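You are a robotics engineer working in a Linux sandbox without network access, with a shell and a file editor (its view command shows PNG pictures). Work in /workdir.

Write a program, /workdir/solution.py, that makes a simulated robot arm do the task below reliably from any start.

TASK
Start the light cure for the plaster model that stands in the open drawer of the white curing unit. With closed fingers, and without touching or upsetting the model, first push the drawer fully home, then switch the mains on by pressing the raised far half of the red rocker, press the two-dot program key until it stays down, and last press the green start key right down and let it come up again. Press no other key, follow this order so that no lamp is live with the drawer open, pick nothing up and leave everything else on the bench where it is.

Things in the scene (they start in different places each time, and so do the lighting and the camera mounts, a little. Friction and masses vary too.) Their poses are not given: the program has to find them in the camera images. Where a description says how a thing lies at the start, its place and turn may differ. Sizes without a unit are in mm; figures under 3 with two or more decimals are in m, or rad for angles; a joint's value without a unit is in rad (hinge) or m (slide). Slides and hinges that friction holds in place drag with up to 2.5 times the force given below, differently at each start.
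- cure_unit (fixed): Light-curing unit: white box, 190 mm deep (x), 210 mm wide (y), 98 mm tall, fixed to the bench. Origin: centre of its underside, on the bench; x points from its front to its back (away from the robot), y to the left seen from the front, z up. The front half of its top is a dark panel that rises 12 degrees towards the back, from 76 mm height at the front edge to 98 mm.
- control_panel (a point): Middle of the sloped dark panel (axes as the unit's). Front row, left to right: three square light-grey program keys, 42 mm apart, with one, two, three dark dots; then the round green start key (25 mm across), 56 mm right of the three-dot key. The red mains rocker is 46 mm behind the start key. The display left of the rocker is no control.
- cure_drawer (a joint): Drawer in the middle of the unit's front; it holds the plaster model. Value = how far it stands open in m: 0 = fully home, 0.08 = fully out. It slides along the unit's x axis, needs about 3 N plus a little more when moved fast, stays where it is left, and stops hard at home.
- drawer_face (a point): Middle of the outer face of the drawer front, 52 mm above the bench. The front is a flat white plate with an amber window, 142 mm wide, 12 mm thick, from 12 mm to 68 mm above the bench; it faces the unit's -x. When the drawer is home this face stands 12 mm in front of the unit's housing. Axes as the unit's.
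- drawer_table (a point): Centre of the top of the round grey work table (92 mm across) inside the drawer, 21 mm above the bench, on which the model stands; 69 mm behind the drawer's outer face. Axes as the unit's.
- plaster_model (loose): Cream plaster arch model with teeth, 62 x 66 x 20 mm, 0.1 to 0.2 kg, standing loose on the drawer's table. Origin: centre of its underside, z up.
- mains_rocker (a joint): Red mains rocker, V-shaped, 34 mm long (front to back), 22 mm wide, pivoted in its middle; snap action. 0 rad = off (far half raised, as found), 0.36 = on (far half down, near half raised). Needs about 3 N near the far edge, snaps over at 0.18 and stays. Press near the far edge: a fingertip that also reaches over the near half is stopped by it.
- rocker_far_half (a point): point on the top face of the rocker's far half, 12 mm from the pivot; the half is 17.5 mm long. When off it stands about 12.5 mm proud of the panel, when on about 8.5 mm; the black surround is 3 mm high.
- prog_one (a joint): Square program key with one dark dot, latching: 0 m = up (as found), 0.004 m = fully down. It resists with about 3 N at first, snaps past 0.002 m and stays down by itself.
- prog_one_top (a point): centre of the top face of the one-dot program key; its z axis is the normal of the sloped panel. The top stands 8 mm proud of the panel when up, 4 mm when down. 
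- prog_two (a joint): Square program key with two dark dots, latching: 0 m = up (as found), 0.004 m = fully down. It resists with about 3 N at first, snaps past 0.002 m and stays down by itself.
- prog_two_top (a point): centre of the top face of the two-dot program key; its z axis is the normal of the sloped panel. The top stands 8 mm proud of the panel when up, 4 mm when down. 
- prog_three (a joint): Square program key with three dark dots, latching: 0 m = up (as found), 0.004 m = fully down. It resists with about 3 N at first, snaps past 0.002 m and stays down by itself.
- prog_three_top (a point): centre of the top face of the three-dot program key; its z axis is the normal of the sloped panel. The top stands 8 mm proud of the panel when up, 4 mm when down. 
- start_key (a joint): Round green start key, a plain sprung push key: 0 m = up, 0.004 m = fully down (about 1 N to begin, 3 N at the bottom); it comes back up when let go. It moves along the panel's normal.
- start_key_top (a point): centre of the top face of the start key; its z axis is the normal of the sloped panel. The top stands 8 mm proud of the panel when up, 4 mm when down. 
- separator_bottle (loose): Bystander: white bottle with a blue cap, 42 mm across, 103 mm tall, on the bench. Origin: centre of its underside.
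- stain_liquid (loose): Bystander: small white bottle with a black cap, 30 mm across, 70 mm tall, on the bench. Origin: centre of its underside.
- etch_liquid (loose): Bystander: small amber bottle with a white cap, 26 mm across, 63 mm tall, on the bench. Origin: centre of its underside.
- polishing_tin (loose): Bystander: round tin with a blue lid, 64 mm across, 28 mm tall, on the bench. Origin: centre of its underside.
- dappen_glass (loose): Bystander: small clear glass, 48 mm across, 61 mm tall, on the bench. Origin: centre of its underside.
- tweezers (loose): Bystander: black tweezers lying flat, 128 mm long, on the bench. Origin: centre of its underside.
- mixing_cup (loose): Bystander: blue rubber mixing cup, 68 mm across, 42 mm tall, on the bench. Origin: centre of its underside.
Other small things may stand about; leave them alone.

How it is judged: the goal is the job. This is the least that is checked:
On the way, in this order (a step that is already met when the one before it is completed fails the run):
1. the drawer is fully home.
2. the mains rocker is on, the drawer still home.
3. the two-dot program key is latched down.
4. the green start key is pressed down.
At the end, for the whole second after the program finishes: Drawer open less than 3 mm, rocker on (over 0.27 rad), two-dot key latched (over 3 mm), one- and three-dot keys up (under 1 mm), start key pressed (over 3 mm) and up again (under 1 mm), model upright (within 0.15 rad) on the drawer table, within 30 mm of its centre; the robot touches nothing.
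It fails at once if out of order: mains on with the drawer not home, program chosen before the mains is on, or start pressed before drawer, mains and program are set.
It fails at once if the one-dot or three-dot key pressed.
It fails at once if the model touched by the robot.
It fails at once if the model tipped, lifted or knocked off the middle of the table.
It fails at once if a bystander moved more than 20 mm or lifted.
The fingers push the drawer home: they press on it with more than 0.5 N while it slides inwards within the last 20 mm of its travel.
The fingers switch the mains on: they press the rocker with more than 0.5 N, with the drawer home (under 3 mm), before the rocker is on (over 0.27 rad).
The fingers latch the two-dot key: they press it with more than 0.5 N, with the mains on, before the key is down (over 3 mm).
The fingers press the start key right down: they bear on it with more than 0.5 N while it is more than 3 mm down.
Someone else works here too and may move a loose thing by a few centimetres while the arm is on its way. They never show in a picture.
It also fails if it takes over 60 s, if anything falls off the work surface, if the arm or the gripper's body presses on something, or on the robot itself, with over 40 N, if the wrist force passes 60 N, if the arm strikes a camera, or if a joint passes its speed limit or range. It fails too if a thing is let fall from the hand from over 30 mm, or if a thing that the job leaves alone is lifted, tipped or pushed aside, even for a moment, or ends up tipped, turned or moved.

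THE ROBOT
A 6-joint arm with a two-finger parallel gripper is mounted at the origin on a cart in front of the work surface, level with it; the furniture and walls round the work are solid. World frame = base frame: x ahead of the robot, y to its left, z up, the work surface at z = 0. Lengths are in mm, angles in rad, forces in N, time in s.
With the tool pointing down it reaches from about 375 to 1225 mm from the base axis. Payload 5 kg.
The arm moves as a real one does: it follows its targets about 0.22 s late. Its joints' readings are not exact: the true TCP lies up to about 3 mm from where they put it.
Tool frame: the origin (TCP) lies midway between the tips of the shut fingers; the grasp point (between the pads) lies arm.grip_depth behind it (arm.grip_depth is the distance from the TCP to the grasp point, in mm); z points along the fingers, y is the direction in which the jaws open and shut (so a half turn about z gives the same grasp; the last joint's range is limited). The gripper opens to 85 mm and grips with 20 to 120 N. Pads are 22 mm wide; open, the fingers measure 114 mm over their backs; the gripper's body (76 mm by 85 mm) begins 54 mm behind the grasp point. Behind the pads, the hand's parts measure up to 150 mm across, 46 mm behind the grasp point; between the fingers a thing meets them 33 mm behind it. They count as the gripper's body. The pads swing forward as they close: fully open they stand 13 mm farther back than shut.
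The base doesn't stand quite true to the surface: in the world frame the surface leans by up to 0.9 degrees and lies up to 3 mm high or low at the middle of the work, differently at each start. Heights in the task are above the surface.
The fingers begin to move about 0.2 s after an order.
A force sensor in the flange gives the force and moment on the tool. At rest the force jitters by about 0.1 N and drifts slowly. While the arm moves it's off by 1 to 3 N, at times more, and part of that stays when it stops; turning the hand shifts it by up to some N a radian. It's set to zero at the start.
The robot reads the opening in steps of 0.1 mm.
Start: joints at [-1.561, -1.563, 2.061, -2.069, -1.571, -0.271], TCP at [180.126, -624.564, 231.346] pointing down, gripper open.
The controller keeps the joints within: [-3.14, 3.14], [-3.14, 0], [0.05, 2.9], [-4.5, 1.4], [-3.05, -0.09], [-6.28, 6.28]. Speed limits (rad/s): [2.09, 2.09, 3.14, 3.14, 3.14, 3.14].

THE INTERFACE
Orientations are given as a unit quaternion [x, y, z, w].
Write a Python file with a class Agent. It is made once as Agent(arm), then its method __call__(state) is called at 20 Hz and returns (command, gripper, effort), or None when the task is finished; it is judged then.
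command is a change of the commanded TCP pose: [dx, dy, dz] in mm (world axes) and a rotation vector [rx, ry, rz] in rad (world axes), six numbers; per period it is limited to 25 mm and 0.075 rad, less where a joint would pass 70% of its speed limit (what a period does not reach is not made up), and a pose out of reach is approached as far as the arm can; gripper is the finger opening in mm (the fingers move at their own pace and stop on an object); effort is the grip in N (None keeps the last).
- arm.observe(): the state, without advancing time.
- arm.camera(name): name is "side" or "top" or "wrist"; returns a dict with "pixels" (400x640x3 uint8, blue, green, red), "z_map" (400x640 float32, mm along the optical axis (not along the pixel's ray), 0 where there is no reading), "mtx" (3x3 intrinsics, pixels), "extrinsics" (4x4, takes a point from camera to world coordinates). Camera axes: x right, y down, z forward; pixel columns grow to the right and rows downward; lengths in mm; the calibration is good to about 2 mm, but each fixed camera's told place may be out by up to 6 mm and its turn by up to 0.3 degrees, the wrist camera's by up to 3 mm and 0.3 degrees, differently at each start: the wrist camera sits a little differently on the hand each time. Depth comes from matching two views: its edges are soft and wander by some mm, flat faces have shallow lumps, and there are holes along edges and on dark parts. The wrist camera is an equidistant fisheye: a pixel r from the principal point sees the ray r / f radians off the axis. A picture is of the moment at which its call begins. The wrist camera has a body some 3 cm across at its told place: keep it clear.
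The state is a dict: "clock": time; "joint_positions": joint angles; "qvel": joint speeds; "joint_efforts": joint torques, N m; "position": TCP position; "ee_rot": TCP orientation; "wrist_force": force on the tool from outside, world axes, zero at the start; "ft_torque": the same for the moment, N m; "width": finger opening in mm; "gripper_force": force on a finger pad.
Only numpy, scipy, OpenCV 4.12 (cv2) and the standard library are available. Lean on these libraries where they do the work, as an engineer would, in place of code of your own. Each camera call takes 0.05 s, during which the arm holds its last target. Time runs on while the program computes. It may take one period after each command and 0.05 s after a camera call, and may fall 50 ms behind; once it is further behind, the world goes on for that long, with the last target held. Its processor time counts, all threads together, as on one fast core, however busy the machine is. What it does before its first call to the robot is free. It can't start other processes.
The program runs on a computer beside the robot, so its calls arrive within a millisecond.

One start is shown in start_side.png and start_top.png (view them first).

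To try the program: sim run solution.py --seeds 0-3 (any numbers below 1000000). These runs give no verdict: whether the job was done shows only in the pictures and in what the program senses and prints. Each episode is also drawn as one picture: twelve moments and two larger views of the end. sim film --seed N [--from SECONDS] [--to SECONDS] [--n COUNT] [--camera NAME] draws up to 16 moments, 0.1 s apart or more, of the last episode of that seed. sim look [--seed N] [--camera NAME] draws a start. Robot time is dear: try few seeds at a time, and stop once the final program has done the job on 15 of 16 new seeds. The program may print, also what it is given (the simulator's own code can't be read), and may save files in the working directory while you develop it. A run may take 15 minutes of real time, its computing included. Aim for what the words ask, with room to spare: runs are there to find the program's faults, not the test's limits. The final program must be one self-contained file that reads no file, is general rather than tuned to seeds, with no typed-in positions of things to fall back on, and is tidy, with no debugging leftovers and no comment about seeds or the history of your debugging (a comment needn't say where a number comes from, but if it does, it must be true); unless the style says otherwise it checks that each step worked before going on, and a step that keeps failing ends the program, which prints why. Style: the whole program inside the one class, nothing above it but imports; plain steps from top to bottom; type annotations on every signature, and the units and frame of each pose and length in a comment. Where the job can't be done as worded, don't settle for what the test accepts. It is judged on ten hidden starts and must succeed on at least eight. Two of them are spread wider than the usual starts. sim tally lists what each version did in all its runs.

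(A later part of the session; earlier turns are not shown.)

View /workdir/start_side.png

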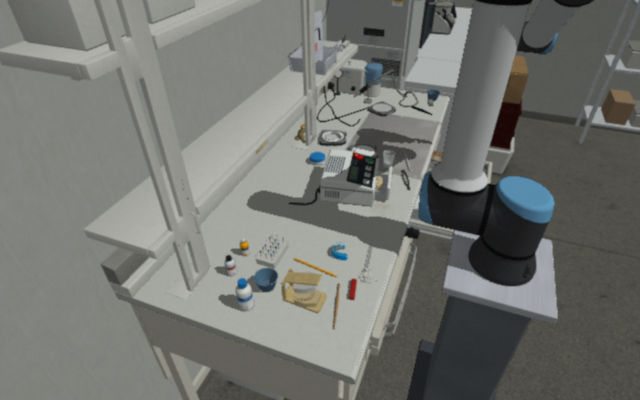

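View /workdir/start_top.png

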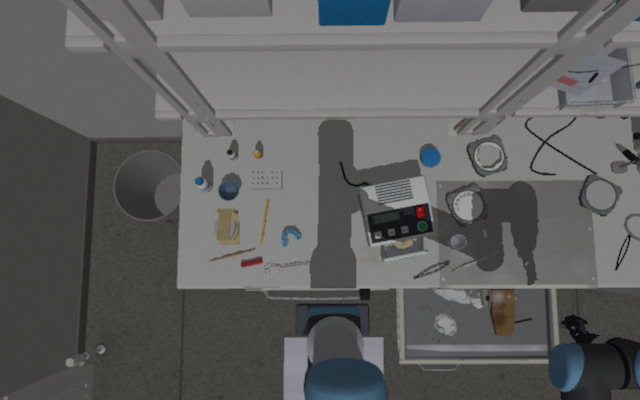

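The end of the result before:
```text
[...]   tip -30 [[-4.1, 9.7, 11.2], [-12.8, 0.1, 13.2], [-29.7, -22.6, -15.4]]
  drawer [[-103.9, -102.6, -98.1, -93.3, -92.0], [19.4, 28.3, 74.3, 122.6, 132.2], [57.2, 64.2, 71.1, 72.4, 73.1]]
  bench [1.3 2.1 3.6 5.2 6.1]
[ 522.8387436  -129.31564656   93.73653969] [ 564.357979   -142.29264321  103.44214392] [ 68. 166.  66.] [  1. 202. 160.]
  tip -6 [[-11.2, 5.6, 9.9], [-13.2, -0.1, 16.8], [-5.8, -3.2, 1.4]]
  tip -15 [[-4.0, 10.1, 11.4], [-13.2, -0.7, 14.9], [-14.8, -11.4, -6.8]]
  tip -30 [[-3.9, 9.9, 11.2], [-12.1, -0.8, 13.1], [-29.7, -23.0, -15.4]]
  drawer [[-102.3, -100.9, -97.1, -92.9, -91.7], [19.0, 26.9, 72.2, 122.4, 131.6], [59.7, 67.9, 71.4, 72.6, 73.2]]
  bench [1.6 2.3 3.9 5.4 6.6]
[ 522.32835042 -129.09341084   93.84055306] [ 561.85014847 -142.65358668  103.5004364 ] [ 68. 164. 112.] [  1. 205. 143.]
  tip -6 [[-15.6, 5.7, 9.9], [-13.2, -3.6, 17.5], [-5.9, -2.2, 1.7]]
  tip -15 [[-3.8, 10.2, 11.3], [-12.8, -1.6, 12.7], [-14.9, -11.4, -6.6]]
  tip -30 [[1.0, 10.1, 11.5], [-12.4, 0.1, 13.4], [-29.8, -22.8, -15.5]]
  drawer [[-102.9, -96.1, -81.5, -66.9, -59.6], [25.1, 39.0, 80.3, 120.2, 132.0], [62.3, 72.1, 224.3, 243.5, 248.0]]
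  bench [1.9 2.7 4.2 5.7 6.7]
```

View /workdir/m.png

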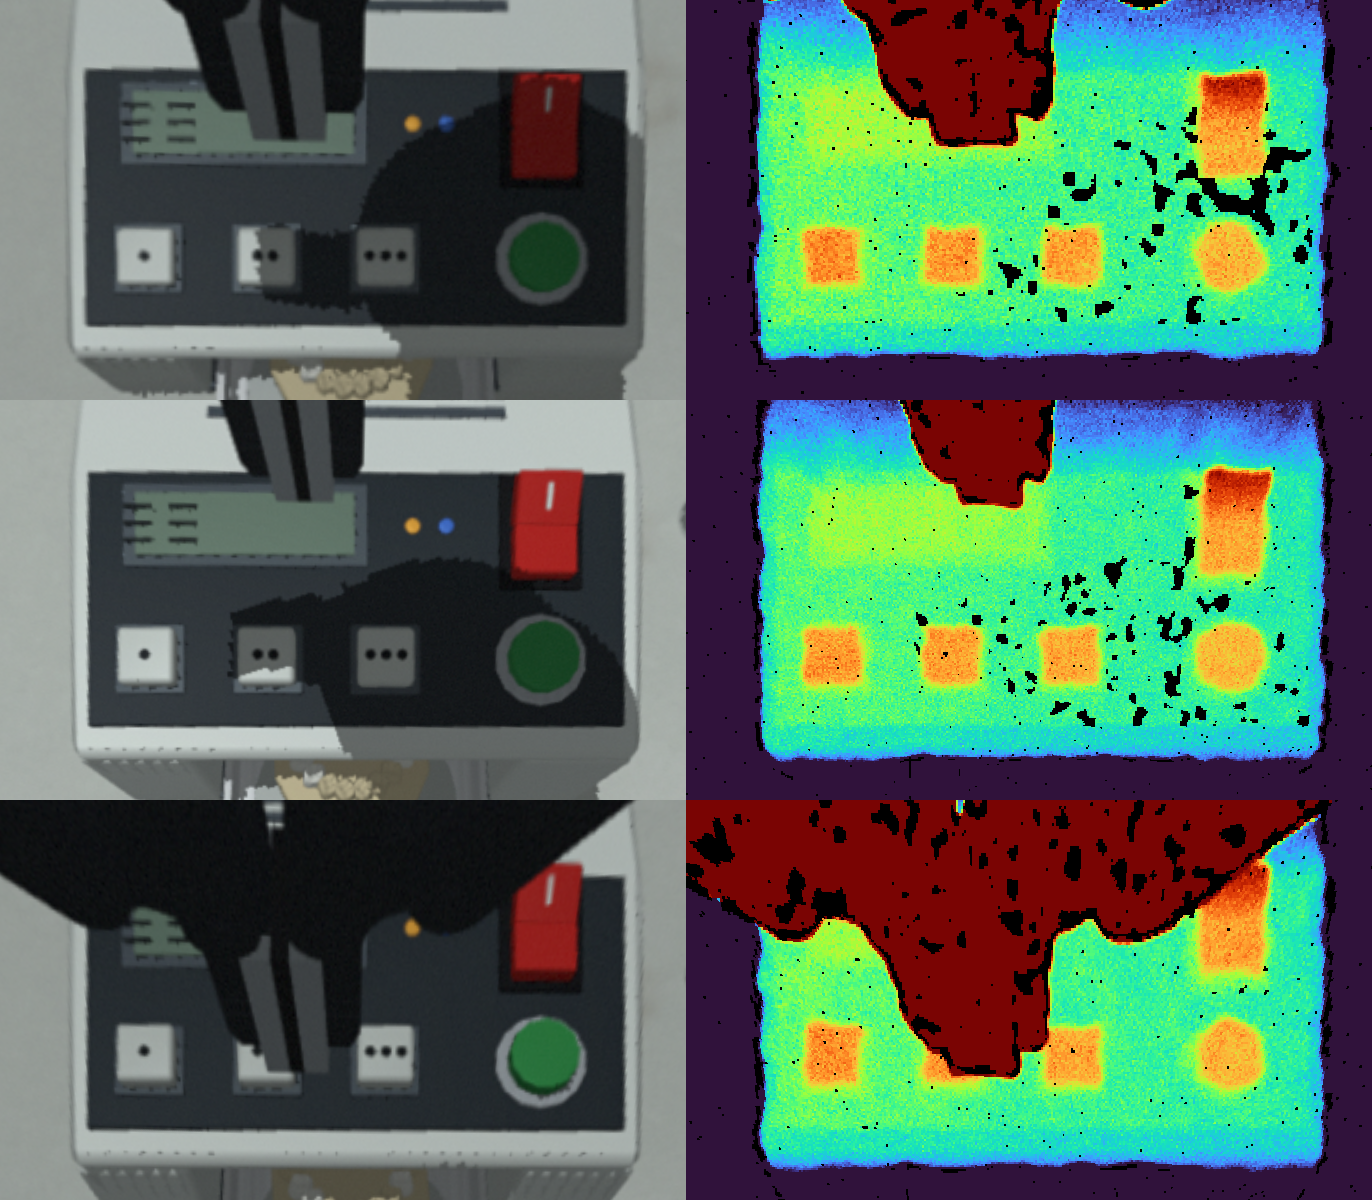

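```bash
cd /workdir; cat > solution.py <<'E'
from collections.abc import Callable, Generator

import cv2
import numpy as np
from scipy import ndimage, optimize
from scipy.spatial.transform import Rotation


class Agent:
    """Shuts the curing unit's drawer, switches it on, picks program two and starts it.

    Lengths are in mm, angles in rad, forces in N and times in s. The frames are:
      world: the robot's base frame.
      unit:  origin at the top of the start key, x level towards the unit's back, y left, z up.
      panel: the same origin, x up the sloped panel, y left, z along the panel's normal.
    The steps are generators that yield one TCP command (world frame) per period.
    """

    PERIOD = 0.05  # s
    GRIP = 60.0  # N, holds the fingers shut
    TRIES = 3

    # The unit.
    SLOPE = np.radians(12.0)  # rad, rise of the panel towards the back
    KEY_ROW = np.array([0.0, 56.0, 98.0, 140.0])  # mm, panel y of start, three, two and one
    MIDDLE = 70.0  # mm, unit y of the middle of the key row and of the drawer
    ROCKER_PIVOT = 46.0  # mm, panel x
    KEY_HEIGHT = 8.0  # mm, above the panel when up
    FRONT_THICKNESS = 12.0  # mm, drawer face to housing when home
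    FRONT_TOP = 68.0  # mm, top of the drawer front above the bench

    # The hand.
    TIP_HALF_WIDTH = 11.0  # mm, along tool x
    PUSH_HEIGHT = 48.0  # mm, TCP above the bench while it pushes the drawer
    CLEAR_HEIGHT = 60.0  # mm, unit z at which the TCP passes over everything
    DRAWER_FORCE = 15.0  # N, well over the drawer's drag, so it means the end stop
    KEY_FORCE = 11.0  # N, well over a switch's resistance, so it means the end stop

    def __init__(self, arm: object) -> None:
        self.arm = arm
        self.state: dict = {}
        self.origin = np.zeros(3)  # mm, world frame: origin of the unit and panel frames
        self.unit = Rotation.identity()  # unit axes to world axes
        self.panel = Rotation.identity()  # panel axes to world axes
        self.steps = self.job()

    def __call__(self, state: dict) -> tuple[np.ndarray, float, float] | None:
        self.state = state
        try:
            return next(self.steps), 0.0, self.GRIP
        except StopIteration:
            print("Done: drawer home, mains on, program two chosen, start pressed.")
        except RuntimeError as reason:
            print(f"Stopped: {reason}.")
        return None

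    # The job, in order.

    def job(self) -> Generator:
        yield from self.until_done(self.find_unit, "the top camera does not find the unit")
        yield from self.until_done(self.find_keys, "the wrist camera does not find the keys")
        yield from self.until_done(self.shut_drawer, "the drawer cannot be pushed home")
        yield from self.until_done(self.switch_on, "the mains rocker does not switch on")
        yield from self.until_done(self.choose_program, "the two-dot key does not latch")
        yield from self.until_done(self.press_start, "the start key does not go right down")
        yield from self.until_done(self.check_panel, "the panel is not as it should be at the end")

    def until_done(self, step: Callable[[], Generator], complaint: str) -> Generator:
        """Repeats a step until it returns True; ends the program if it keeps failing."""
        for _ in range(self.TRIES):
            if (yield from step()):
                return
            yield from self.hold(0.3)
        raise RuntimeError(f"{complaint} ({self.TRIES} tries)")

    def find_unit(self) -> Generator:
        """Places the unit roughly from the top camera."""
        yield from self.hold(self.PERIOD)
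        return self.place_by_colour(*self.look("top"))

    def find_keys(self) -> Generator:
        """Places the unit finely from the row of four keys, seen from close by."""
        yield from self.go_to_panel_view()
        points, hsv = self.look("wrist")  # mm, world frame
        return self.place_by_colour(points, hsv) and self.place_by_keys(points)

    def shut_drawer(self) -> Generator:
        """Pushes the drawer front until it stops hard, then checks the gap."""
        yield from self.go_to_drawer_view()
        points = self.look_in(self.unit)  # mm, unit frame
        bench, face, home = self.measure_drawer(points)  # mm, unit z, x and x
        lane = self.free_lane(points, bench, face)  # mm, unit y
        if not np.isfinite([bench, face, home, lane]).all():
            return False

        standoff = 15.0  # mm, fingertip to drawer face before the push
        slow_stretch = 7.0  # mm before home from which the push creeps
        before = face - self.TIP_HALF_WIDTH - standoff  # mm, unit x of the TCP
        yield from self.move(self.unit, [before, lane, self.CLEAR_HEIGHT])
        yield from self.move(self.unit, [before, lane, bench + self.PUSH_HEIGHT], speed=150.0)
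        stroke = standoff + home - face  # mm, along unit x
        travel = yield from self.press(
            self.unit.apply([1.0, 0.0, 0.0]), stroke - slow_stretch, stroke + 8.0, self.DRAWER_FORCE)
        yield from self.move(self.unit, [before + stroke - standoff, lane, self.CLEAR_HEIGHT])

        yield from self.go_to_drawer_view()
        _, face, home = self.measure_drawer(self.look_in(self.unit))
        return travel is not None and abs(home - face) < 2.5

    def switch_on(self) -> Generator:
        """Presses the rocker's far edge along its arc, the fingertip well behind the pivot."""
        edge = [self.ROCKER_PIVOT + self.TIP_HALF_WIDTH + 7.0, 0.0, 6.5]  # mm, panel frame
        yield from self.press_control(edge, [0.3, 0.0, -1.0], 6.5)
        return self.read_panel()["mains on"]

    def choose_program(self) -> Generator:
        """Presses the two-dot key and checks that it stays down."""
        yield from self.press_control([0.0, self.KEY_ROW[2], 0.0], [0.0, 0.0, -1.0], 4.0)
        return self.read_panel()["two-dot key down"]

    def press_start(self) -> Generator:
        """Presses the start key and checks that the hard stop was the bottom of its stroke."""
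        return (yield from self.press_control([0.0, 0.0, 0.0], [0.0, 0.0, -1.0], 4.0))

    def check_panel(self) -> Generator:
        """Checks every control once more, with the hand clear of the unit."""
        yield from self.hold(0.3)
        wrong = [name for name, holds in self.read_panel().items() if not holds]
        if wrong:
            print("Not seen:", ", ".join(wrong))
        return not wrong

    # Motion.

    def hold(self, seconds: float) -> Generator:
        for _ in range(round(seconds / self.PERIOD)):
            yield np.zeros(6)

    def go_to_panel_view(self) -> Generator:
        yield from self.move(self.unit, [20.0, self.MIDDLE, 80.0])  # mm, unit frame

    def go_to_drawer_view(self) -> Generator:
        yield from self.move(self.unit, [-75.0, self.MIDDLE, self.CLEAR_HEIGHT])  # mm, unit frame

    def move(self, axes: Rotation, place: list | np.ndarray, speed: float = 280.0) -> Generator:
        """Moves the TCP in a line to place (mm, in the frame with those axes) at a mean speed (mm/s).

        The fingers point into the panel, with the wrist camera on the robot's side of them.
        """
        position = self.origin + axes.apply(place)  # mm, world frame
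        attitude = self.panel * Rotation.from_euler("y", np.pi)  # tool axes to world axes
        for attempt in range(self.TRIES + 1):
            shift = position - self.state["position"]  # mm, world axes
            turn = attitude * Rotation.from_quat(self.state["ee_rot"]).inv()
            if np.linalg.norm(shift) < 1.5 and turn.magnitude() < 0.01:
                return
            if attempt == self.TRIES:
                raise RuntimeError(f"the arm does not reach {position.round()} mm")
            seconds = max(np.linalg.norm(shift) / speed, turn.magnitude() / 0.7, 0.5)
            phase = np.linspace(0.0, np.pi, round(seconds / self.PERIOD) + 1)
            for share in np.diff(-np.cos(phase)) / 2:
                yield share * np.concatenate([shift, turn.as_rotvec()])
            yield from self.hold(0.45)

    def press(self, direction: np.ndarray, brisk: float, limit: float, force: float) -> Generator:
        """Advances along direction (world axes) until force (N) resists, then backs off.

        The first brisk mm are quick, the rest is a creep up to limit mm.
        Returns the travel in mm to the resistance, or None if none was met.
        """
        start = self.state["position"]  # mm, world frame
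        tare = self.state["wrist_force"]  # N, world axes
        ordered, travel = 0.0, None  # mm, along direction
        while ordered < limit and travel is None:
            step = np.clip(0.2 * (brisk - ordered), 4.0 * self.PERIOD, 30.0 * self.PERIOD)  # mm
            ordered += step
            yield np.concatenate([step * direction, np.zeros(3)])
            if (tare - self.state["wrist_force"]) @ direction > force:
                travel = (self.state["position"] - start) @ direction
        for _ in range(6):
            yield np.concatenate([-2.5 * direction, np.zeros(3)])
        yield from self.hold(0.45)
        return travel

    def press_control(self, top: list, direction: list, stroke: float) -> Generator:
        """Presses a control from top (mm, panel frame) along direction (panel axes) by stroke (mm).

        Ends at the panel view. Returns whether the press met a hard stop at the expected depth.
        """
        standoff = 10.0  # mm, TCP to the control before the press
        way = np.array(direction) / np.linalg.norm(direction)
        yield from self.move(self.panel, top - standoff * way, speed=200.0)
        travel = yield from self.press(
            self.panel.apply(way), standoff - 2.0, standoff + stroke + 7.0, self.KEY_FORCE)
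        yield from self.go_to_panel_view()
        return travel is not None and travel > standoff + stroke - 5.0

    # Sight.

    def look(self, camera: str) -> tuple[np.ndarray, np.ndarray]:
        """Returns each pixel's point (mm, world frame) and HSV colour."""
        shot = self.arm.camera(camera)
        nearest = ndimage.distance_transform_edt(
            shot["z_map"] == 0, return_distances=False, return_indices=True)
        depth = shot["z_map"][tuple(nearest)]  # mm, holes filled from the nearest reading
        rows, columns = np.indices(depth.shape)
        matrix, pose = shot["mtx"], shot["extrinsics"]
        x, y = (columns - matrix[0, 2]) / matrix[0, 0], (rows - matrix[1, 2]) / matrix[1, 1]
        if camera == "wrist":
            angle = np.maximum(np.hypot(x, y), 1e-9)  # rad, off the fisheye's axis
            x, y = x * np.tan(angle) / angle, y * np.tan(angle) / angle
        points = np.dstack([x * depth, y * depth, depth]) @ pose[:3, :3].T + pose[:3, 3]
        return points, cv2.cvtColor(shot["pixels"], cv2.COLOR_BGR2HSV)

    def look_in(self, axes: Rotation) -> np.ndarray:
        """Returns the wrist camera's points (mm) in the unit or the panel frame."""
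        return (self.look("wrist")[0] - self.origin) @ axes.as_matrix()

    @staticmethod
    def in_box(points: np.ndarray, x: tuple, y: tuple, z: tuple) -> np.ndarray:
        """Marks the points that lie within the three ranges (mm, the points' own frame)."""
        low, high = np.transpose([x, y, z])
        return ((points > low) & (points < high)).all(axis=-1)

    @staticmethod
    def middle_of(values: np.ndarray) -> float:
        """Returns the median, or NaN if there are too few values to trust."""
        return float(np.median(values)) if len(values) >= 15 else np.nan

    @staticmethod
    def patches(points: np.ndarray, mask: np.ndarray, size: tuple) -> list[np.ndarray]:
        """Returns the centres (mm, the points' frame) of mask's patches whose span (mm) is in size."""
        count, labels, stats, _ = cv2.connectedComponentsWithStats(mask.astype(np.uint8))
        centres = []
        for label in range(1, count):
            if stats[label, cv2.CC_STAT_AREA] >= 12:
                patch = points[labels == label]
                span = np.ptp(np.percentile(patch[:, :2], [2, 98], axis=0), axis=0).max()
                if size[0] < span < size[1]:
                    centres.append(np.median(patch, axis=0))
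        return centres

    def set_frames(self, origin: np.ndarray, back: np.ndarray) -> None:
        """Sets both frames from their origin (mm) and a vector towards the unit's back (world frame)."""
        self.origin = origin
        self.unit = Rotation.from_euler("z", np.arctan2(back[1], back[0]))
        self.panel = self.unit * Rotation.from_euler("y", -self.SLOPE)

    def place_by_colour(self, points: np.ndarray, hsv: np.ndarray) -> bool:
        """Sets the frames from the green key and the red rocker in points (mm, world frame)."""
        hue, saturation, value = np.moveaxis(hsv, -1, 0)
        vivid = (saturation > 100) & (value > 20) & (points[..., 2] > 60) & (points[..., 2] < 135)
        greens = self.patches(points, vivid & (hue > 48) & (hue < 88), (12.0, 38.0))
        reds = self.patches(points, vivid & ((hue < 9) | (hue > 170)), (18.0, 52.0))
        pairs = [(abs(np.linalg.norm(red - green) - self.ROCKER_PIVOT), green, red)
                 for green in greens for red in reds]
        misfit, green, red = min(pairs, key=lambda pair: pair[0], default=(np.inf, None, None))
        if misfit > 12.0:
            return False
        self.set_frames(green, red - green)
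        return True

    def flatten(self, points: np.ndarray) -> np.ndarray:
        """Returns points (mm, panel frame) with z as the height above the panel's fitted plane."""
        near = points[self.in_box(points, (-20, 25), (-20, 160), (-18, 8))][::5]
        if len(near) < 100:
            raise RuntimeError("the wrist camera does not see the panel")
        plane = optimize.least_squares(
            lambda p: near[:, :2] @ p[:2] + p[2] - near[:, 2], [0.0, 0.0, -self.KEY_HEIGHT],
            loss="cauchy", f_scale=0.7).x
        return np.dstack([points[..., :2], points[..., 2] - points[..., :2] @ plane[:2] - plane[2]])

    def place_by_keys(self, world_points: np.ndarray) -> bool:
        """Refines the frames from the four raised key tops in world_points (mm, world frame)."""
        points = (world_points - self.origin) @ self.panel.as_matrix()  # mm, panel frame
        raised = self.in_box(self.flatten(points), (-30, 24), (-20, 160), (5.5, 12))
        keys = np.array(sorted(self.patches(points, raised, (14.0, 32.0)), key=lambda key: key[1]))
        if len(keys) != len(self.KEY_ROW):
            return False
        left, start = np.polyfit(self.KEY_ROW, keys, 1)  # panel frame: the row's direction and origin
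        if np.abs(start + np.outer(self.KEY_ROW, left / np.linalg.norm(left)) - keys).max() > 4.0:
            return False
        back = np.cross(self.panel.apply(left), [0.0, 0.0, 1.0])  # world axes
        self.set_frames(self.origin + self.panel.apply(start), back)
        return True

    def measure_drawer(self, points: np.ndarray) -> tuple[float, float, float]:
        """Returns the bench's z, the drawer face's x and that x when home (mm, unit frame), or NaN."""
        points = points.reshape(-1, 3) - [0.0, self.MIDDLE, 0.0]  # mm, y from the drawer's middle
        points[:, 1] = np.abs(points[:, 1])
        x, _, z = points.T
        bench = self.middle_of(z[self.in_box(points, (-170, -45), (75, 130), (-110, -70))])
        wall = (bench + 22, bench + 58)  # mm, unit z of the upright faces
        housing = self.middle_of(x[self.in_box(points, (-60, -10), (78, 96), wall)])
        top = (bench + self.FRONT_TOP - 5, bench + self.FRONT_TOP + 6)  # mm, unit z
        front = self.middle_of(x[self.in_box(points, (housing - 105, housing - 3), (0, 62), top)])
        face = self.middle_of(x[self.in_box(points, (front - 14, front), (0, 62), wall)])
        return bench, face, housing - self.FRONT_THICKNESS

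    def free_lane(self, points: np.ndarray, bench: float, face: float) -> float:
        """Returns a y (mm, unit frame) at which nothing stands before the drawer face, or NaN."""
        for lane in self.MIDDLE + np.array([0.0, 25.0, -25.0, 50.0, -50.0]):
            taken = self.in_box(points, (face - 65, face - 8), (lane - 30, lane + 30),
                                (bench + self.PUSH_HEIGHT - 12, bench + 120))
            if taken.sum() < 60:
                return lane
        return np.nan

    def read_panel(self) -> dict[str, bool]:
        """Tells from the heights of the controls which of them are as the finished job has them."""
        points = self.flatten(self.look_in(self.panel))  # mm, panel x and y, z above the panel

        def height(x: float, y: float) -> float:
            """Height (mm above the panel) round a place (mm, panel frame)."""
            return self.middle_of(points[self.in_box(points, (x - 4, x + 4), (y - 6, y + 6), (0, 20))][:, 2])

        start, three, two, one = (self.KEY_HEIGHT - height(0.0, y) for y in self.KEY_ROW)  # mm down
        rocker_tilt = height(self.ROCKER_PIVOT - 11, 0.0) - height(self.ROCKER_PIVOT + 11, 0.0)  # mm
        return {"mains on": rocker_tilt > 1.5, "two-dot key down": two > 2.5, "one-dot key up": one < 2.0,
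                "three-dot key up": three < 2.0, "start key up": start < 2.0}
E
cat > wrap.txt <<'E'

import pickle, os, time
_A=Agent
class Agent(_A):
    def __init__(s,arm):
        s.log=[];s.shots=[];s.ev=[];s.cmd=np.zeros(3)
        class W:
            def camera(_,n):
                r=arm.camera(n); s.shots.append((n,r,s.origin,s.unit,s.state)); return r
        super().__init__(W())
    def __call__(s,st):
        r=super().__call__(st)
        s.log.append(np.r_[st['clock'],st['position'],st['wrist_force'],s.cmd,st['joint_positions'],st['width']])
        if r is None:
            os.makedirs('d',exist_ok=True)
            name='d/%d_%d.pkl'%tuple(s.origin[:2])
            pickle.dump(dict(log=np.array(s.log),shots=s.shots,ev=s.ev),open(name,'wb'))
            print(name,'yaw %.2f'%s.unit.as_rotvec()[2],'q3max %.2f'%np.array(s.log)[:,12].max())
        else: s.cmd=s.cmd+r[0][:3]
        return r
    def until_done(s,step,c):
        def st():
            ok=yield from step()
            if not ok: print('  RETRY',step.__name__)
            return ok
        yield from super().until_done(st,c)
    def press(s,d,*a,**k):
        i=len(s.log); r=yield from super().press(d,*a,**k)
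        L=np.array(s.log[i:]); s.ev.append((i,len(s.log),d))
        print('  t %.1f press'%s.state['clock'],np.round(a,1),'->',np.round(r,2) if r is not None else r,'peak %.1f'%((L[0,4:7]-L[:,4:7])@d).max()); return r
    def measure_drawer(s,p):
        r=super().measure_drawer(p); print('  drawer',np.round(r,1),'open %.1f'%(r[2]-r[1])); return r
    def free_lane(s,*a):
        r=super().free_lane(*a)
        if r!=70: print('  LANE',r)
        return r
    def read_panel(s):
        s.m=[]; r=super().read_panel(); print('  heights',np.round(s.m,1)); return r
    def middle_of(s,v):
        r=_A.middle_of(v); getattr(s,'m',[]).append(r); return r
E
cat > tr.py <<'E'
import pickle,sys,numpy as np
d=pickle.load(open(sys.argv[1],'rb'));L=d['log']
for k,(i,j,w) in enumerate(d['ev']):
    print('press',k)
    for r in L[i:j]:
        f=L[i,4:7]-r[4:7]
        print('  %.2f cmd %.2f pos %.2f f %.1f lat %.1f'%(r[0],(r[7:10]-L[i,7:10])@w,(r[1:4]-L[i,1:4])@w,f@w,np.linalg.norm(f-(f@w)*w)))
E
cat solution.py wrap.txt > dev.py; sim run dev.py --seeds 0; python3 tr.py d/*.pkl
```

```text
seed 0: ran (34.98 s, 0.33 s of it while the program computed)
  peaks (forces smoothed over 0.04 s; joint_speed as a share of its limit): {'wrist_N': 24.61, 'joint_speed': 0.54}
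  printed:
      drawer [ -90.  -103.9  -43.2] open 60.7
      t 12.9 press [68.7 83.7 15. ] -> 77.06 peak 20.1
      drawer [-90.1 -43.4 -43.3] open 0.1
      t 20.4 press [ 8.  23.5 11. ] -> 18.6 peak 17.8
      heights [ 6.4  6.4  6.6  6.6 11.2  7. ]
      t 25.9 press [ 8. 21. 11.] -> 16.18 peak 21.2
      heights [ 6.3  6.4  2.3  6.4 11.3  7.1]
      t 32.2 press [ 8. 21. 11.] -> 14.77 peak 21.7
      heights [ 6.3  6.3  2.3  6.3 11.2  6.8]
    Done: drawer home, mains on, program two chosen, start pressed.
    d/523_-130.pkl yaw -0.30 q3max 2.74
seed 0 drawn, picture: /workdir/pics/film_4_0.png
1 run
press 0
  6.94 cmd 0.00 pos 0.00 f 0.0 lat 0.0
  6.99 cmd 1.50 pos -0.03 f -0.2 lat 0.1
  7.04 cmd 3.00 pos 0.12 f 0.2 lat 0.1
  7.09 cmd 4.50 pos 0.47 f 0.5 lat 0.0
  7.14 cmd 6.00 pos 1.21 f 0.2 lat 0.5
  7.19 cmd 7.50 pos 2.19 f 0.0 lat 0.3
  7.24 cmd 9.00 pos 3.30 f -0.1 lat 0.5
  7.29 cmd 10.50 pos 4.58 f 0.2 lat 0.5
  7.34 cmd 12.00 pos 5.89 f -0.5 lat 0.5
  7.39 cmd 13.50 pos 7.27 f 0.1 lat 0.4
  7.44 cmd 15.00 pos 8.69 f 0.2 lat 0.5
  7.49 cmd 16.50 pos 10.15 f -0.1 lat 0.1
  7.54 cmd 18.00 pos 11.61 f -0.2 lat 0.5
  7.59 cmd 19.50 pos 13.12 f -0.2 lat 0.4
  7.64 cmd 21.00 pos 14.59 f -0.1 lat 0.3
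  7.69 cmd 22.50 pos 16.09 f 0.0 lat 0.2
  7.74 cmd 24.00 pos 17.41 f 2.8 lat 2.1
  7.79 cmd 25.50 pos 18.89 f 3.1 lat 2.2
  7.84 cmd 27.00 pos 20.40 f 3.2 lat 2.5
  7.89 cmd 28.50 pos 21.87 f 3.2 lat 2.5
  7.94 cmd 30.00 pos 23.41 f 3.6 lat 2.4
  7.99 cmd 31.50 pos 24.84 f 3.8 lat 2.4
  8.04 cmd 33.00 pos 26.34 f 3.6 lat 2.0
  8.09 cmd 34.50 pos 27.85 f 3.6 lat 2.2
  8.14 cmd 36.00 pos 29.34 f 3.8 lat 2.3
  8.19 cmd 37.50 pos 30.84 f 3.6 lat 2.1
  8.24 cmd 39.00 pos 32.31 f 3.6 lat 2.4
  8.29 cmd 40.50 pos 33.83 f 3.4 lat 1.9
  8.34 cmd 42.00 pos 35.31 f 3.7 lat 2.8
  8.39 cmd 43.50 pos 36.79 f 3.7 lat 2.5
  8.44 cmd 45.00 pos 38.31 f 3.9 lat 2.3
  8.49 cmd 46.50 pos 39.82 f 3.5 lat 2.1
  8.54 cmd 48.00 pos 41.26 f 3.4 lat 1.9
  8.59 cmd 49.50 pos 42.76 f 3.5 lat 2.0
  8.64 cmd 51.00 pos 44.28 f 3.6 lat 2.7
  8.69 cmd 52.50 pos 45.78 f 3.7 lat 2.3
  8.74 cmd 54.00 pos 47.25 f 3.3 lat 2.2
  8.79 cmd 55.50 pos 48.74 f 3.1 lat 2.1
  8.84 cmd 57.00 pos 50.24 f 3.7 lat 2.3
  8.89 cmd 58.50 pos 51.72 f 3.7 lat 2.6
  8.94 cmd 60.00 pos 53.24 f 3.8 lat 2.8
  8.99 cmd 61.50 pos 54.73 f 3.6 lat 3.1
  9.04 cmd 62.93 pos 56.22 f 3.8 lat 3.0
  9.09 cmd 64.08 pos 57.72 f 3.9 lat 3.2
  9.14 cmd 64.99 pos 59.20 f 3.4 lat 2.7
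  9.19 cmd 65.73 pos 60.55 f 3.2 lat 3.2
  9.24 cmd 66.31 pos 61.79 f 3.4 lat 2.8
  9.29 cmd 66.78 pos 62.92 f 3.0 lat 2.9
  9.34 cmd 67.16 pos 63.84 f 3.0 lat 2.6
  9.39 cmd 67.46 pos 64.64 f 3.5 lat 2.9
  9.44 cmd 67.70 pos 65.30 f 3.5 lat 2.9
  9.49 cmd 67.90 pos 65.87 f 3.3 lat 3.1
  9.54 cmd 68.10 pos 66.34 f 3.0 lat 3.0
  9.59 cmd 68.30 pos 66.75 f 3.0 lat 3.1
  9.64 cmd 68.50 pos 67.02 f 2.8 lat 3.3
  9.69 cmd 68.70 pos 67.35 f 3.1 lat 3.1
  9.74 cmd 68.90 pos 67.57 f 3.4 lat 3.4
  9.79 cmd 69.10 pos 67.85 f 3.3 lat 3.3
  9.84 cmd 69.30 pos 68.03 f 3.0 lat 3.5
  9.89 cmd 69.50 pos 68.25 f 3.4 lat 3.6
  9.94 cmd 69.70 pos 68.48 f 3.2 lat 3.3
  9.99 cmd 69.90 pos 68.68 f 3.3 lat 3.4
  10.04 cmd 70.10 pos 68.88 f 3.4 lat 3.4
  10.09 cmd 70.30 pos 69.06 f 3.2 lat 3.4
  10.14 cmd 70.50 pos 69.29 f 3.3 lat 3.2
  10.19 cmd 70.70 pos 69.48 f 3.1 lat 3.0
  10.24 cmd 70.90 pos 69.67 f 3.3 lat 3.4
  10.29 cmd 71.10 pos 69.86 f 3.0 lat 3.6
  10.34 cmd 71.30 pos 70.09 f 3.1 lat 3.5
  10.39 cmd 71.50 pos 70.28 f 3.1 lat 3.3
  10.44 cmd 71.70 pos 70.51 f 3.3 lat 3.2
  10.49 cmd 71.90 pos 70.68 f 3.1 lat 3.6
  10.54 cmd 72.10 pos 70.86 f 3.0 lat 3.3
  10.59 cmd 72.30 pos 71.04 f 3.1 lat 3.2
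  10.64 cmd 72.50 pos 71.27 f 3.1 lat 3.7
  10.69 cmd 72.70 pos 71.46 f 3.1 lat 3.3
  10.74 cmd 72.90 pos 71.64 f 3.0 lat 3.5
  10.79 cmd 73.10 pos 71.85 f 3.4 lat 3.7
  10.84 cmd 73.30 pos 72.11 f 3.1 lat 3.4
  10.89 cmd 73.50 pos 72.27 f 3.1 lat 3.5
  10.94 cmd 73.70 pos 72.48 f 3.1 lat 3.5
  10.99 cmd 73.90 pos 72.63 f 3.4 lat 3.3
  11.04 cmd 74.10 pos 72.87 f 3.2 lat 3.4
  11.09 cmd 74.30 pos 73.07 f 3.2 lat 3.4
  11.14 cmd 74.50 pos 73.27 f 3.5 lat 3.7
  11.19 cmd 74.70 pos 73.49 f 3.5 lat 3.4
  11.24 cmd 74.90 pos 73.67 f 3.3 lat 3.3
  11.29 cmd 75.10 pos 73.85 f 3.5 lat 3.7
  11.34 cmd 75.30 pos 74.09 f 3.5 lat 3.4
  11.39 cmd 75.50 pos 74.27 f 3.4 lat 3.6
  11.44 cmd 75.70 pos 74.46 f 3.3 lat 3.7
  11.49 cmd 75.90 pos 74.68 f 3.5 lat 3.5
  11.54 cmd 76.10 pos 74.89 f 3.3 lat 3.6
  11.59 cmd 76.30 pos 75.09 f 3.4 lat 3.3
  11.64 cmd 76.50 pos 75.30 f 3.5 lat 3.7
  11.69 cmd 76.70 pos 75.48 f 3.5 lat 3.6
  11.74 cmd 76.90 pos 75.66 f 3.1 lat 3.7
  11.79 cmd 77.10 pos 75.85 f 3.1 lat 3.5
  11.84 cmd 77.30 pos 76.06 f 3.3 lat 3.7
  11.89 cmd 77.50 pos 76.27 f 2.8 lat 3.7
  11.94 cmd 77.70 pos 76.48 f 3.1 lat 3.3
  11.99 cmd 77.90 pos 76.62 f 3.1 lat 3.4
  12.04 cmd 78.10 pos 76.80 f 6.0 lat 4.1
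  12.09 cmd 78.30 pos 76.85 f 9.1 lat 6.1
  12.14 cmd 78.50 pos 76.94 f 12.7 lat 9.0
  12.19 cmd 78.70 pos 77.06 f 16.5 lat 12.5
  12.24 cmd 76.20 pos 77.15 f 20.1 lat 15.9
  12.29 cmd 73.70 pos 77.04 f 17.0 lat 14.1
  12.34 cmd 71.20 pos 76.73 f 4.2 lat 4.3
  12.39 cmd 68.70 pos 76.05 f -0.4 lat 0.2
  12.44 cmd 66.20 pos 74.76 f -0.0 lat 0.1
  12.49 cmd 63.70 pos 72.97 f -0.4 lat 0.4
  12.54 cmd 63.70 pos 70.93 f -0.5 lat 0.2
  12.59 cmd 63.70 pos 68.96 f 0.0 lat 0.3
  12.64 cmd 63.70 pos 67.34 f 0.0 lat 0.0
  12.69 cmd 63.70 pos 66.15 f -0.2 lat 0.4
  12.74 cmd 63.70 pos 65.36 f -0.4 lat 0.2
  12.79 cmd 63.70 pos 64.81 f -0.3 lat 0.3
  12.84 cmd 63.70 pos 64.40 f -0.4 lat 0.0
  12.89 cmd 63.70 pos 64.13 f -0.5 lat 0.2
press 1
  16.16 cmd 0.00 pos 0.00 f 0.0 lat 0.0
  16.21 cmd 1.50 pos 0.21 f 0.0 lat 0.3
  16.26 cmd 2.80 pos 0.50 f 0.3 lat 0.1
  16.31 cmd 3.84 pos 0.97 f 0.4 lat 0.5
  16.36 cmd 4.67 pos 1.65 f 0.3 lat 0.4
  16.41 cmd 5.34 pos 2.47 f 0.5 lat 0.5
  16.46 cmd 5.87 pos 3.28 f 0.3 lat 0.5
  16.51 cmd 6.30 pos 4.08 f 0.1 lat 0.2
  16.56 cmd 6.64 pos 4.80 f 0.0 lat 0.3
  16.61 cmd 6.91 pos 5.43 f -0.2 lat 0.2
  16.66 cmd 7.13 pos 5.98 f 0.2 lat 0.1
  16.71 cmd 7.33 pos 6.45 f 0.2 lat 0.2
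  16.76 cmd 7.53 pos 6.87 f 0.1 lat 0.1
  16.81 cmd 7.73 pos 7.18 f 0.1 lat 0.1
  16.86 cmd 7.93 pos 7.50 f 0.1 lat 0.3
  16.91 cmd 8.13 pos 7.74 f 0.0 lat 0.4
  16.96 cmd 8.33 pos 7.99 f -0.0 lat 0.4
  17.01 cmd 8.53 pos 8.23 f 0.0 lat 0.5
  17.06 cmd 8.73 pos 8.44 f 0.3 lat 0.4
  17.11 cmd 8.93 pos 8.64 f 0.5 lat 0.4
  17.16 cmd 9.13 pos 8.85 f 0.4 lat 0.3
  17.21 cmd 9.33 pos 9.05 f -0.1 lat 0.3
  17.26 cmd 9.53 pos 9.27 f 0.2 lat 0.3
  17.31 cmd 9.73 pos 9.47 f 0.2 lat 0.4
  17.36 cmd 9.93 pos 9.68 f 0.1 lat 0.5
  17.41 cmd 10.13 pos 9.88 f -0.1 lat 0.4
  17.46 cmd 10.33 pos 10.07 f 0.0 lat 0.4
  17.51 cmd 10.53 pos 10.27 f -0.1 lat 0.7
  17.56 cmd 10.73 pos 10.48 f -0.1 lat 0.6
  17.61 cmd 10.93 pos 10.67 f 0.1 lat 0.3
  17.66 cmd 11.13 pos 10.88 f 0.0 lat 0.5
  17.71 cmd 11.33 pos 11.07 f 0.0 lat 0.8
  17.76 cmd 11.53 pos 11.26 f 0.1 lat 0.5
  17.81 cmd 11.73 pos 11.49 f 0.0 lat 0.4
  17.86 cmd 11.93 pos 11.68 f -0.1 lat 0.2
  17.91 cmd 12.13 pos 11.87 f -0.0 lat 0.3
  17.96 cmd 12.33 pos 12.08 f 0.2 lat 0.3
  18.01 cmd 12.53 pos 12.26 f 2.6 lat 0.4
  18.06 cmd 12.73 pos 12.45 f 2.5 lat 0.2
  18.11 cmd 12.93 pos 12.63 f 2.6 lat 0.1
  18.16 cmd 13.13 pos 12.85 f 2.5 lat 0.4
  18.21 cmd 13.33 pos 13.02 f 2.4 lat 0.3
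  18.26 cmd 13.53 pos 13.21 f 2.3 lat 0.8
  18.31 cmd 13.73 pos 13.41 f 2.3 lat 1.2
  18.36 cmd 13.93 pos 13.59 f 2.2 lat 1.4
  18.41 cmd 14.13 pos 13.78 f 1.9 lat 1.6
  18.46 cmd 14.33 pos 13.99 f 1.7 lat 1.6
  18.51 cmd 14.53 pos 14.20 f 1.7 lat 1.7
  18.56 cmd 14.73 pos 14.41 f 1.6 lat 1.8
  18.61 cmd 14.93 pos 14.56 f 1.3 lat 1.9
  18.66 cmd 15.13 pos 14.80 f 0.5 lat 1.4
  18.71 cmd 15.33 pos 15.00 f 0.6 lat 0.8
  18.76 cmd 15.53 pos 15.24 f 0.3 lat 0.3
  18.81 cmd 15.73 pos 15.46 f 0.3 lat 0.3
  18.86 cmd 15.93 pos 15.65 f 0.2 lat 0.1
  18.91 cmd 16.13 pos 15.86 f 0.0 lat 0.5
  18.96 cmd 16.33 pos 16.08 f 0.2 lat 0.5
  19.01 cmd 16.53 pos 16.29 f -0.1 lat 0.5
  19.06 cmd 16.73 pos 16.47 f 0.3 lat 0.6
  19.11 cmd 16.93 pos 16.66 f 0.1 lat 0.7
  19.16 cmd 17.13 pos 16.87 f 0.2 lat 0.4
  19.21 cmd 17.33 pos 17.07 f 0.1 lat 0.3
  19.26 cmd 17.53 pos 17.28 f 0.2 lat 0.2
  19.31 cmd 17.73 pos 17.50 f 0.0 lat 0.3
  19.36 cmd 17.93 pos 17.65 f -0.2 lat 0.6
  19.41 cmd 18.13 pos 17.88 f 0.1 lat 0.3
  19.46 cmd 18.33 pos 18.05 f 0.2 lat 0.3
  19.51 cmd 18.53 pos 18.26 f 0.5 lat 0.4
  19.56 cmd 18.73 pos 18.45 f 6.3 lat 0.6
  19.61 cmd 18.93 pos 18.60 f 12.2 lat 1.9
  19.66 cmd 16.43 pos 18.72 f 17.8 lat 3.0
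  19.71 cmd 13.93 pos 18.62 f 14.2 lat 2.3
  19.76 cmd 11.43 pos 18.11 f -0.4 lat 0.2
  19.81 cmd 8.93 pos 17.12 f -0.5 lat 0.3
  19.86 cmd 6.43 pos 15.66 f -0.4 lat 0.5
  19.91 cmd 3.93 pos 13.83 f -0.3 lat 0.5
  19.96 cmd 3.93 pos 11.80 f 0.2 lat 0.5
  20.01 cmd 3.93 pos 9.83 f -0.1 lat 0.1
  20.06 cmd 3.93 pos 8.24 f -0.3 lat 0.2
  20.11 cmd 3.93 pos 7.05 f -0.2 lat 0.7
  20.16 cmd 3.93 pos 6.23 f -0.1 lat 0.4
  20.21 cmd 3.93 pos 5.64 f 0.0 lat 0.1
  20.26 cmd 3.93 pos 5.27 f -0.1 lat 0.3
  20.31 cmd 3.93 pos 5.01 f -0.2 lat 0.0
press 2
  22.31 cmd 0.00 pos 0.00 f 0.0 lat 0.0
  22.36 cmd 1.50 pos 0.26 f 0.2 lat 0.2
  22.41 cmd 2.80 pos 0.53 f 0.2 lat 0.1
  22.46 cmd 3.84 pos 1.01 f 0.2 lat 0.3
  22.51 cmd 4.67 pos 1.71 f 0.4 lat 0.1
  22.56 cmd 5.34 pos 2.52 f 0.2 lat 0.3
  22.61 cmd 5.87 pos 3.36 f 0.4 lat 0.6
  22.66 cmd 6.30 pos 4.15 f 0.2 lat 0.3
  22.71 cmd 6.64 pos 4.86 f -0.0 lat 0.3
  22.76 cmd 6.91 pos 5.51 f 0.2 lat 0.2
  22.81 cmd 7.13 pos 6.07 f 0.0 lat 0.2
  22.86 cmd 7.33 pos 6.54 f -0.1 lat 0.4
  22.91 cmd 7.53 pos 6.94 f 0.4 lat 0.3
  22.96 cmd 7.73 pos 7.26 f 0.1 lat 0.4
  23.01 cmd 7.93 pos 7.58 f 0.3 lat 0.2
  23.06 cmd 8.13 pos 7.82 f 0.4 lat 0.4
  23.11 cmd 8.33 pos 8.06 f 0.3 lat 0.2
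  23.16 cmd 8.53 pos 8.29 f 0.4 lat 0.2
  23.21 cmd 8.73 pos 8.51 f 0.2 lat 0.1
  23.26 cmd 8.93 pos 8.73 f 0.3 lat 0.2
  23.31 cmd 9.13 pos 8.91 f 0.2 lat 0.2
  23.36 cmd 9.33 pos 9.13 f 0.2 lat 0.1
  23.41 cmd 9.53 pos 9.33 f 0.3 lat 0.2
  23.46 cmd 9.73 pos 9.53 f 0.4 lat 0.1
  23.51 cmd 9.93 pos 9.73 f 0.3 lat 0.1
  23.56 cmd 10.13 pos 9.92 f 0.2 lat 0.2
  23.61 cmd 10.33 pos 10.13 f 0.1 lat 0.1
  23.66 cmd 10.53 pos 10.33 f 0.1 lat 0.3
  23.71 cmd 10.73 pos 10.53 f 0.2 lat 0.4
  23.76 cmd 10.93 pos 10.73 f 0.2 lat 0.2
  23.81 cmd 11.13 pos 10.94 f 0.2 lat 0.2
  23.86 cmd 11.33 pos 11.14 f 0.1 lat 0.2
  23.91 cmd 11.53 pos 11.35 f 0.1 lat 0.4
  23.96 cmd 11.73 pos 11.54 f 0.0 lat 0.2
  24.01 cmd 11.93 pos 11.73 f 1.5 lat 0.6
  24.06 cmd 12.13 pos 11.87 f 2.1 lat 1.1
  24.11 cmd 12.33 pos 12.11 f 2.1 lat 0.8
  24.16 cmd 12.53 pos 12.31 f 2.0 lat 0.8
  24.21 cmd 12.73 pos 12.52 f 1.5 lat 0.6
  24.26 cmd 12.93 pos 12.74 f 1.1 lat 0.3
  24.31 cmd 13.13 pos 12.91 f 0.9 lat 0.4
  24.36 cmd 13.33 pos 13.12 f 0.7 lat 0.3
  24.41 cmd 13.53 pos 13.31 f 0.6 lat 0.1
  24.46 cmd 13.73 pos 13.54 f 0.2 lat 0.5
  24.51 cmd 13.93 pos 13.73 f 0.3 lat 0.5
  24.56 cmd 14.13 pos 13.93 f 0.3 lat 0.1
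  24.61 cmd 14.33 pos 14.13 f 0.4 lat 0.3
  24.66 cmd 14.53 pos 14.34 f 0.2 lat 0.2
  24.71 cmd 14.73 pos 14.55 f 0.2 lat 0.3
  24.76 cmd 14.93 pos 14.73 f 0.2 lat 0.5
  24.81 cmd 15.13 pos 14.92 f 0.3 lat 0.5
  24.86 cmd 15.33 pos 15.11 f 0.2 lat 0.1
  24.91 cmd 15.53 pos 15.35 f 0.3 lat 0.4
  24.96 cmd 15.73 pos 15.53 f 0.2 lat 0.4
  25.01 cmd 15.93 pos 15.74 f 0.4 lat 0.4
  25.06 cmd 16.13 pos 15.93 f 4.2 lat 1.4
  25.11 cmd 16.33 pos 16.07 f 9.7 lat 4.3
  25.16 cmd 16.53 pos 16.18 f 15.8 lat 6.8
  25.21 cmd 14.03 pos 16.31 f 21.2 lat 9.2
  25.26 cmd 11.53 pos 16.22 f 17.0 lat 7.7
  25.31 cmd 9.03 pos 15.76 f 0.0 lat 0.3
  25.36 cmd 6.53 pos 14.80 f -0.3 lat 0.3
  25.41 cmd 4.03 pos 13.30 f -0.4 lat 0.4
  25.46 cmd 1.53 pos 11.51 f -0.4 lat 0.4
  25.51 cmd 1.53 pos 9.50 f -0.1 lat 0.6
  25.56 cmd 1.53 pos 7.52 f -0.2 lat 0.1
  25.61 cmd 1.53 pos 5.91 f -0.2 lat 0.5
  25.66 cmd 1.53 pos 4.71 f -0.1 lat 0.3
  25.71 cmd 1.53 pos 3.87 f 0.2 lat 0.4
  25.76 cmd 1.53 pos 3.30 f 0.4 lat 0.1
  25.81 cmd 1.53 pos 2.93 f 0.2 lat 0.2
  25.86 cmd 1.53 pos 2.67 f 0.2 lat 0.1
press 3
  28.81 cmd 0.00 pos 0.00 f 0.0 lat 0.0
  28.86 cmd 1.50 pos 0.02 f -0.0 lat 0.1
  28.91 cmd 2.80 pos 0.15 f 0.1 lat 0.2
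  28.96 cmd 3.84 pos 0.54 f 0.1 lat 0.0
  29.01 cmd 4.67 pos 1.18 f 0.1 lat 0.2
  29.06 cmd 5.34 pos 1.94 f 0.2 lat 0.1
  29.11 cmd 5.87 pos 2.77 f 0.1 lat 0.3
  29.16 cmd 6.30 pos 3.54 f -0.1 lat 0.8
  29.21 cmd 6.64 pos 4.24 f -0.3 lat 0.6
  29.26 cmd 6.91 pos 4.87 f -0.2 lat 0.5
  29.31 cmd 7.13 pos 5.44 f 0.1 lat 0.5
  29.36 cmd 7.33 pos 5.88 f -0.1 lat 0.5
  29.41 cmd 7.53 pos 6.29 f 0.1 lat 0.6
  29.46 cmd 7.73 pos 6.62 f -0.2 lat 0.4
  29.51 cmd 7.93 pos 6.92 f -0.3 lat 0.5
  29.56 cmd 8.13 pos 7.17 f -0.3 lat 0.5
  29.61 cmd 8.33 pos 7.43 f -0.4 lat 0.3
  29.66 cmd 8.53 pos 7.64 f -0.5 lat 0.4
  29.71 cmd 8.73 pos 7.86 f -0.4 lat 0.2
  29.76 cmd 8.93 pos 8.08 f -0.1 lat 0.2
  29.81 cmd 9.13 pos 8.29 f -0.1 lat 0.3
  29.86 cmd 9.33 pos 8.47 f -0.2 lat 0.1
  29.91 cmd 9.53 pos 8.68 f -0.5 lat 0.2
  29.96 cmd 9.73 pos 8.88 f -0.3 lat 0.2
  30.01 cmd 9.93 pos 9.12 f -0.2 lat 0.2
  30.06 cmd 10.13 pos 9.30 f -0.0 lat 0.2
  30.11 cmd 10.33 pos 9.51 f -0.1 lat 0.5
  30.16 cmd 10.53 pos 9.68 f -0.1 lat 0.2
  30.21 cmd 10.73 pos 9.88 f -0.1 lat 0.4
  30.26 cmd 10.93 pos 10.09 f -0.1 lat 0.2
  30.31 cmd 11.13 pos 10.30 f -0.1 lat 0.2
  30.36 cmd 11.33 pos 10.46 f 0.7 lat 0.5
  30.41 cmd 11.53 pos 10.68 f 0.7 lat 0.3
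  30.46 cmd 11.73 pos 10.87 f 1.0 lat 0.4
  30.51 cmd 11.93 pos 11.07 f 0.9 lat 0.6
  30.56 cmd 12.13 pos 11.30 f 1.2 lat 0.7
  30.61 cmd 12.33 pos 11.48 f 1.2 lat 0.5
  30.66 cmd 12.53 pos 11.66 f 1.4 lat 0.4
  30.71 cmd 12.73 pos 11.90 f 1.5 lat 0.8
  30.76 cmd 12.93 pos 12.07 f 1.8 lat 0.8
  30.81 cmd 13.13 pos 12.28 f 2.0 lat 1.0
  30.86 cmd 13.33 pos 12.47 f 2.0 lat 0.9
  30.91 cmd 13.53 pos 12.67 f 2.1 lat 1.0
  30.96 cmd 13.73 pos 12.87 f 2.5 lat 1.0
  31.01 cmd 13.93 pos 13.08 f 2.1 lat 0.9
  31.06 cmd 14.13 pos 13.27 f 2.3 lat 1.0
  31.11 cmd 14.33 pos 13.47 f 2.3 lat 1.1
  31.16 cmd 14.53 pos 13.65 f 2.5 lat 1.2
  31.21 cmd 14.73 pos 13.89 f 2.6 lat 1.2
  31.26 cmd 14.93 pos 14.06 f 2.5 lat 1.3
  31.31 cmd 15.13 pos 14.26 f 2.5 lat 1.1
  31.36 cmd 15.33 pos 14.46 f 2.9 lat 1.2
  31.41 cmd 15.53 pos 14.64 f 9.8 lat 4.1
  31.46 cmd 15.73 pos 14.77 f 16.0 lat 7.1
  31.51 cmd 13.23 pos 14.88 f 21.7 lat 9.6
  31.56 cmd 10.73 pos 14.80 f 17.6 lat 8.1
  31.61 cmd 8.23 pos 14.31 f 2.2 lat 1.2
  31.66 cmd 5.73 pos 13.32 f 1.6 lat 0.9
  31.71 cmd 3.23 pos 11.84 f 0.8 lat 1.2
  31.76 cmd 0.73 pos 10.04 f -0.2 lat 0.4
  31.81 cmd 0.73 pos 8.02 f -0.1 lat 0.2
  31.86 cmd 0.73 pos 6.06 f -0.1 lat 0.2
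  31.91 cmd 0.73 pos 4.45 f -0.6 lat 0.5
  31.96 cmd 0.73 pos 3.28 f -0.4 lat 0.3
  32.01 cmd 0.73 pos 2.44 f -0.1 lat 0.4
  32.06 cmd 0.73 pos 1.88 f -0.1 lat 0.2
  32.11 cmd 0.73 pos 1.49 f -0.5 lat 0.2
  32.16 cmd 0.73 pos 1.22 f -0.1 lat 0.2
```

View /workdir/pics/film_4_0.png

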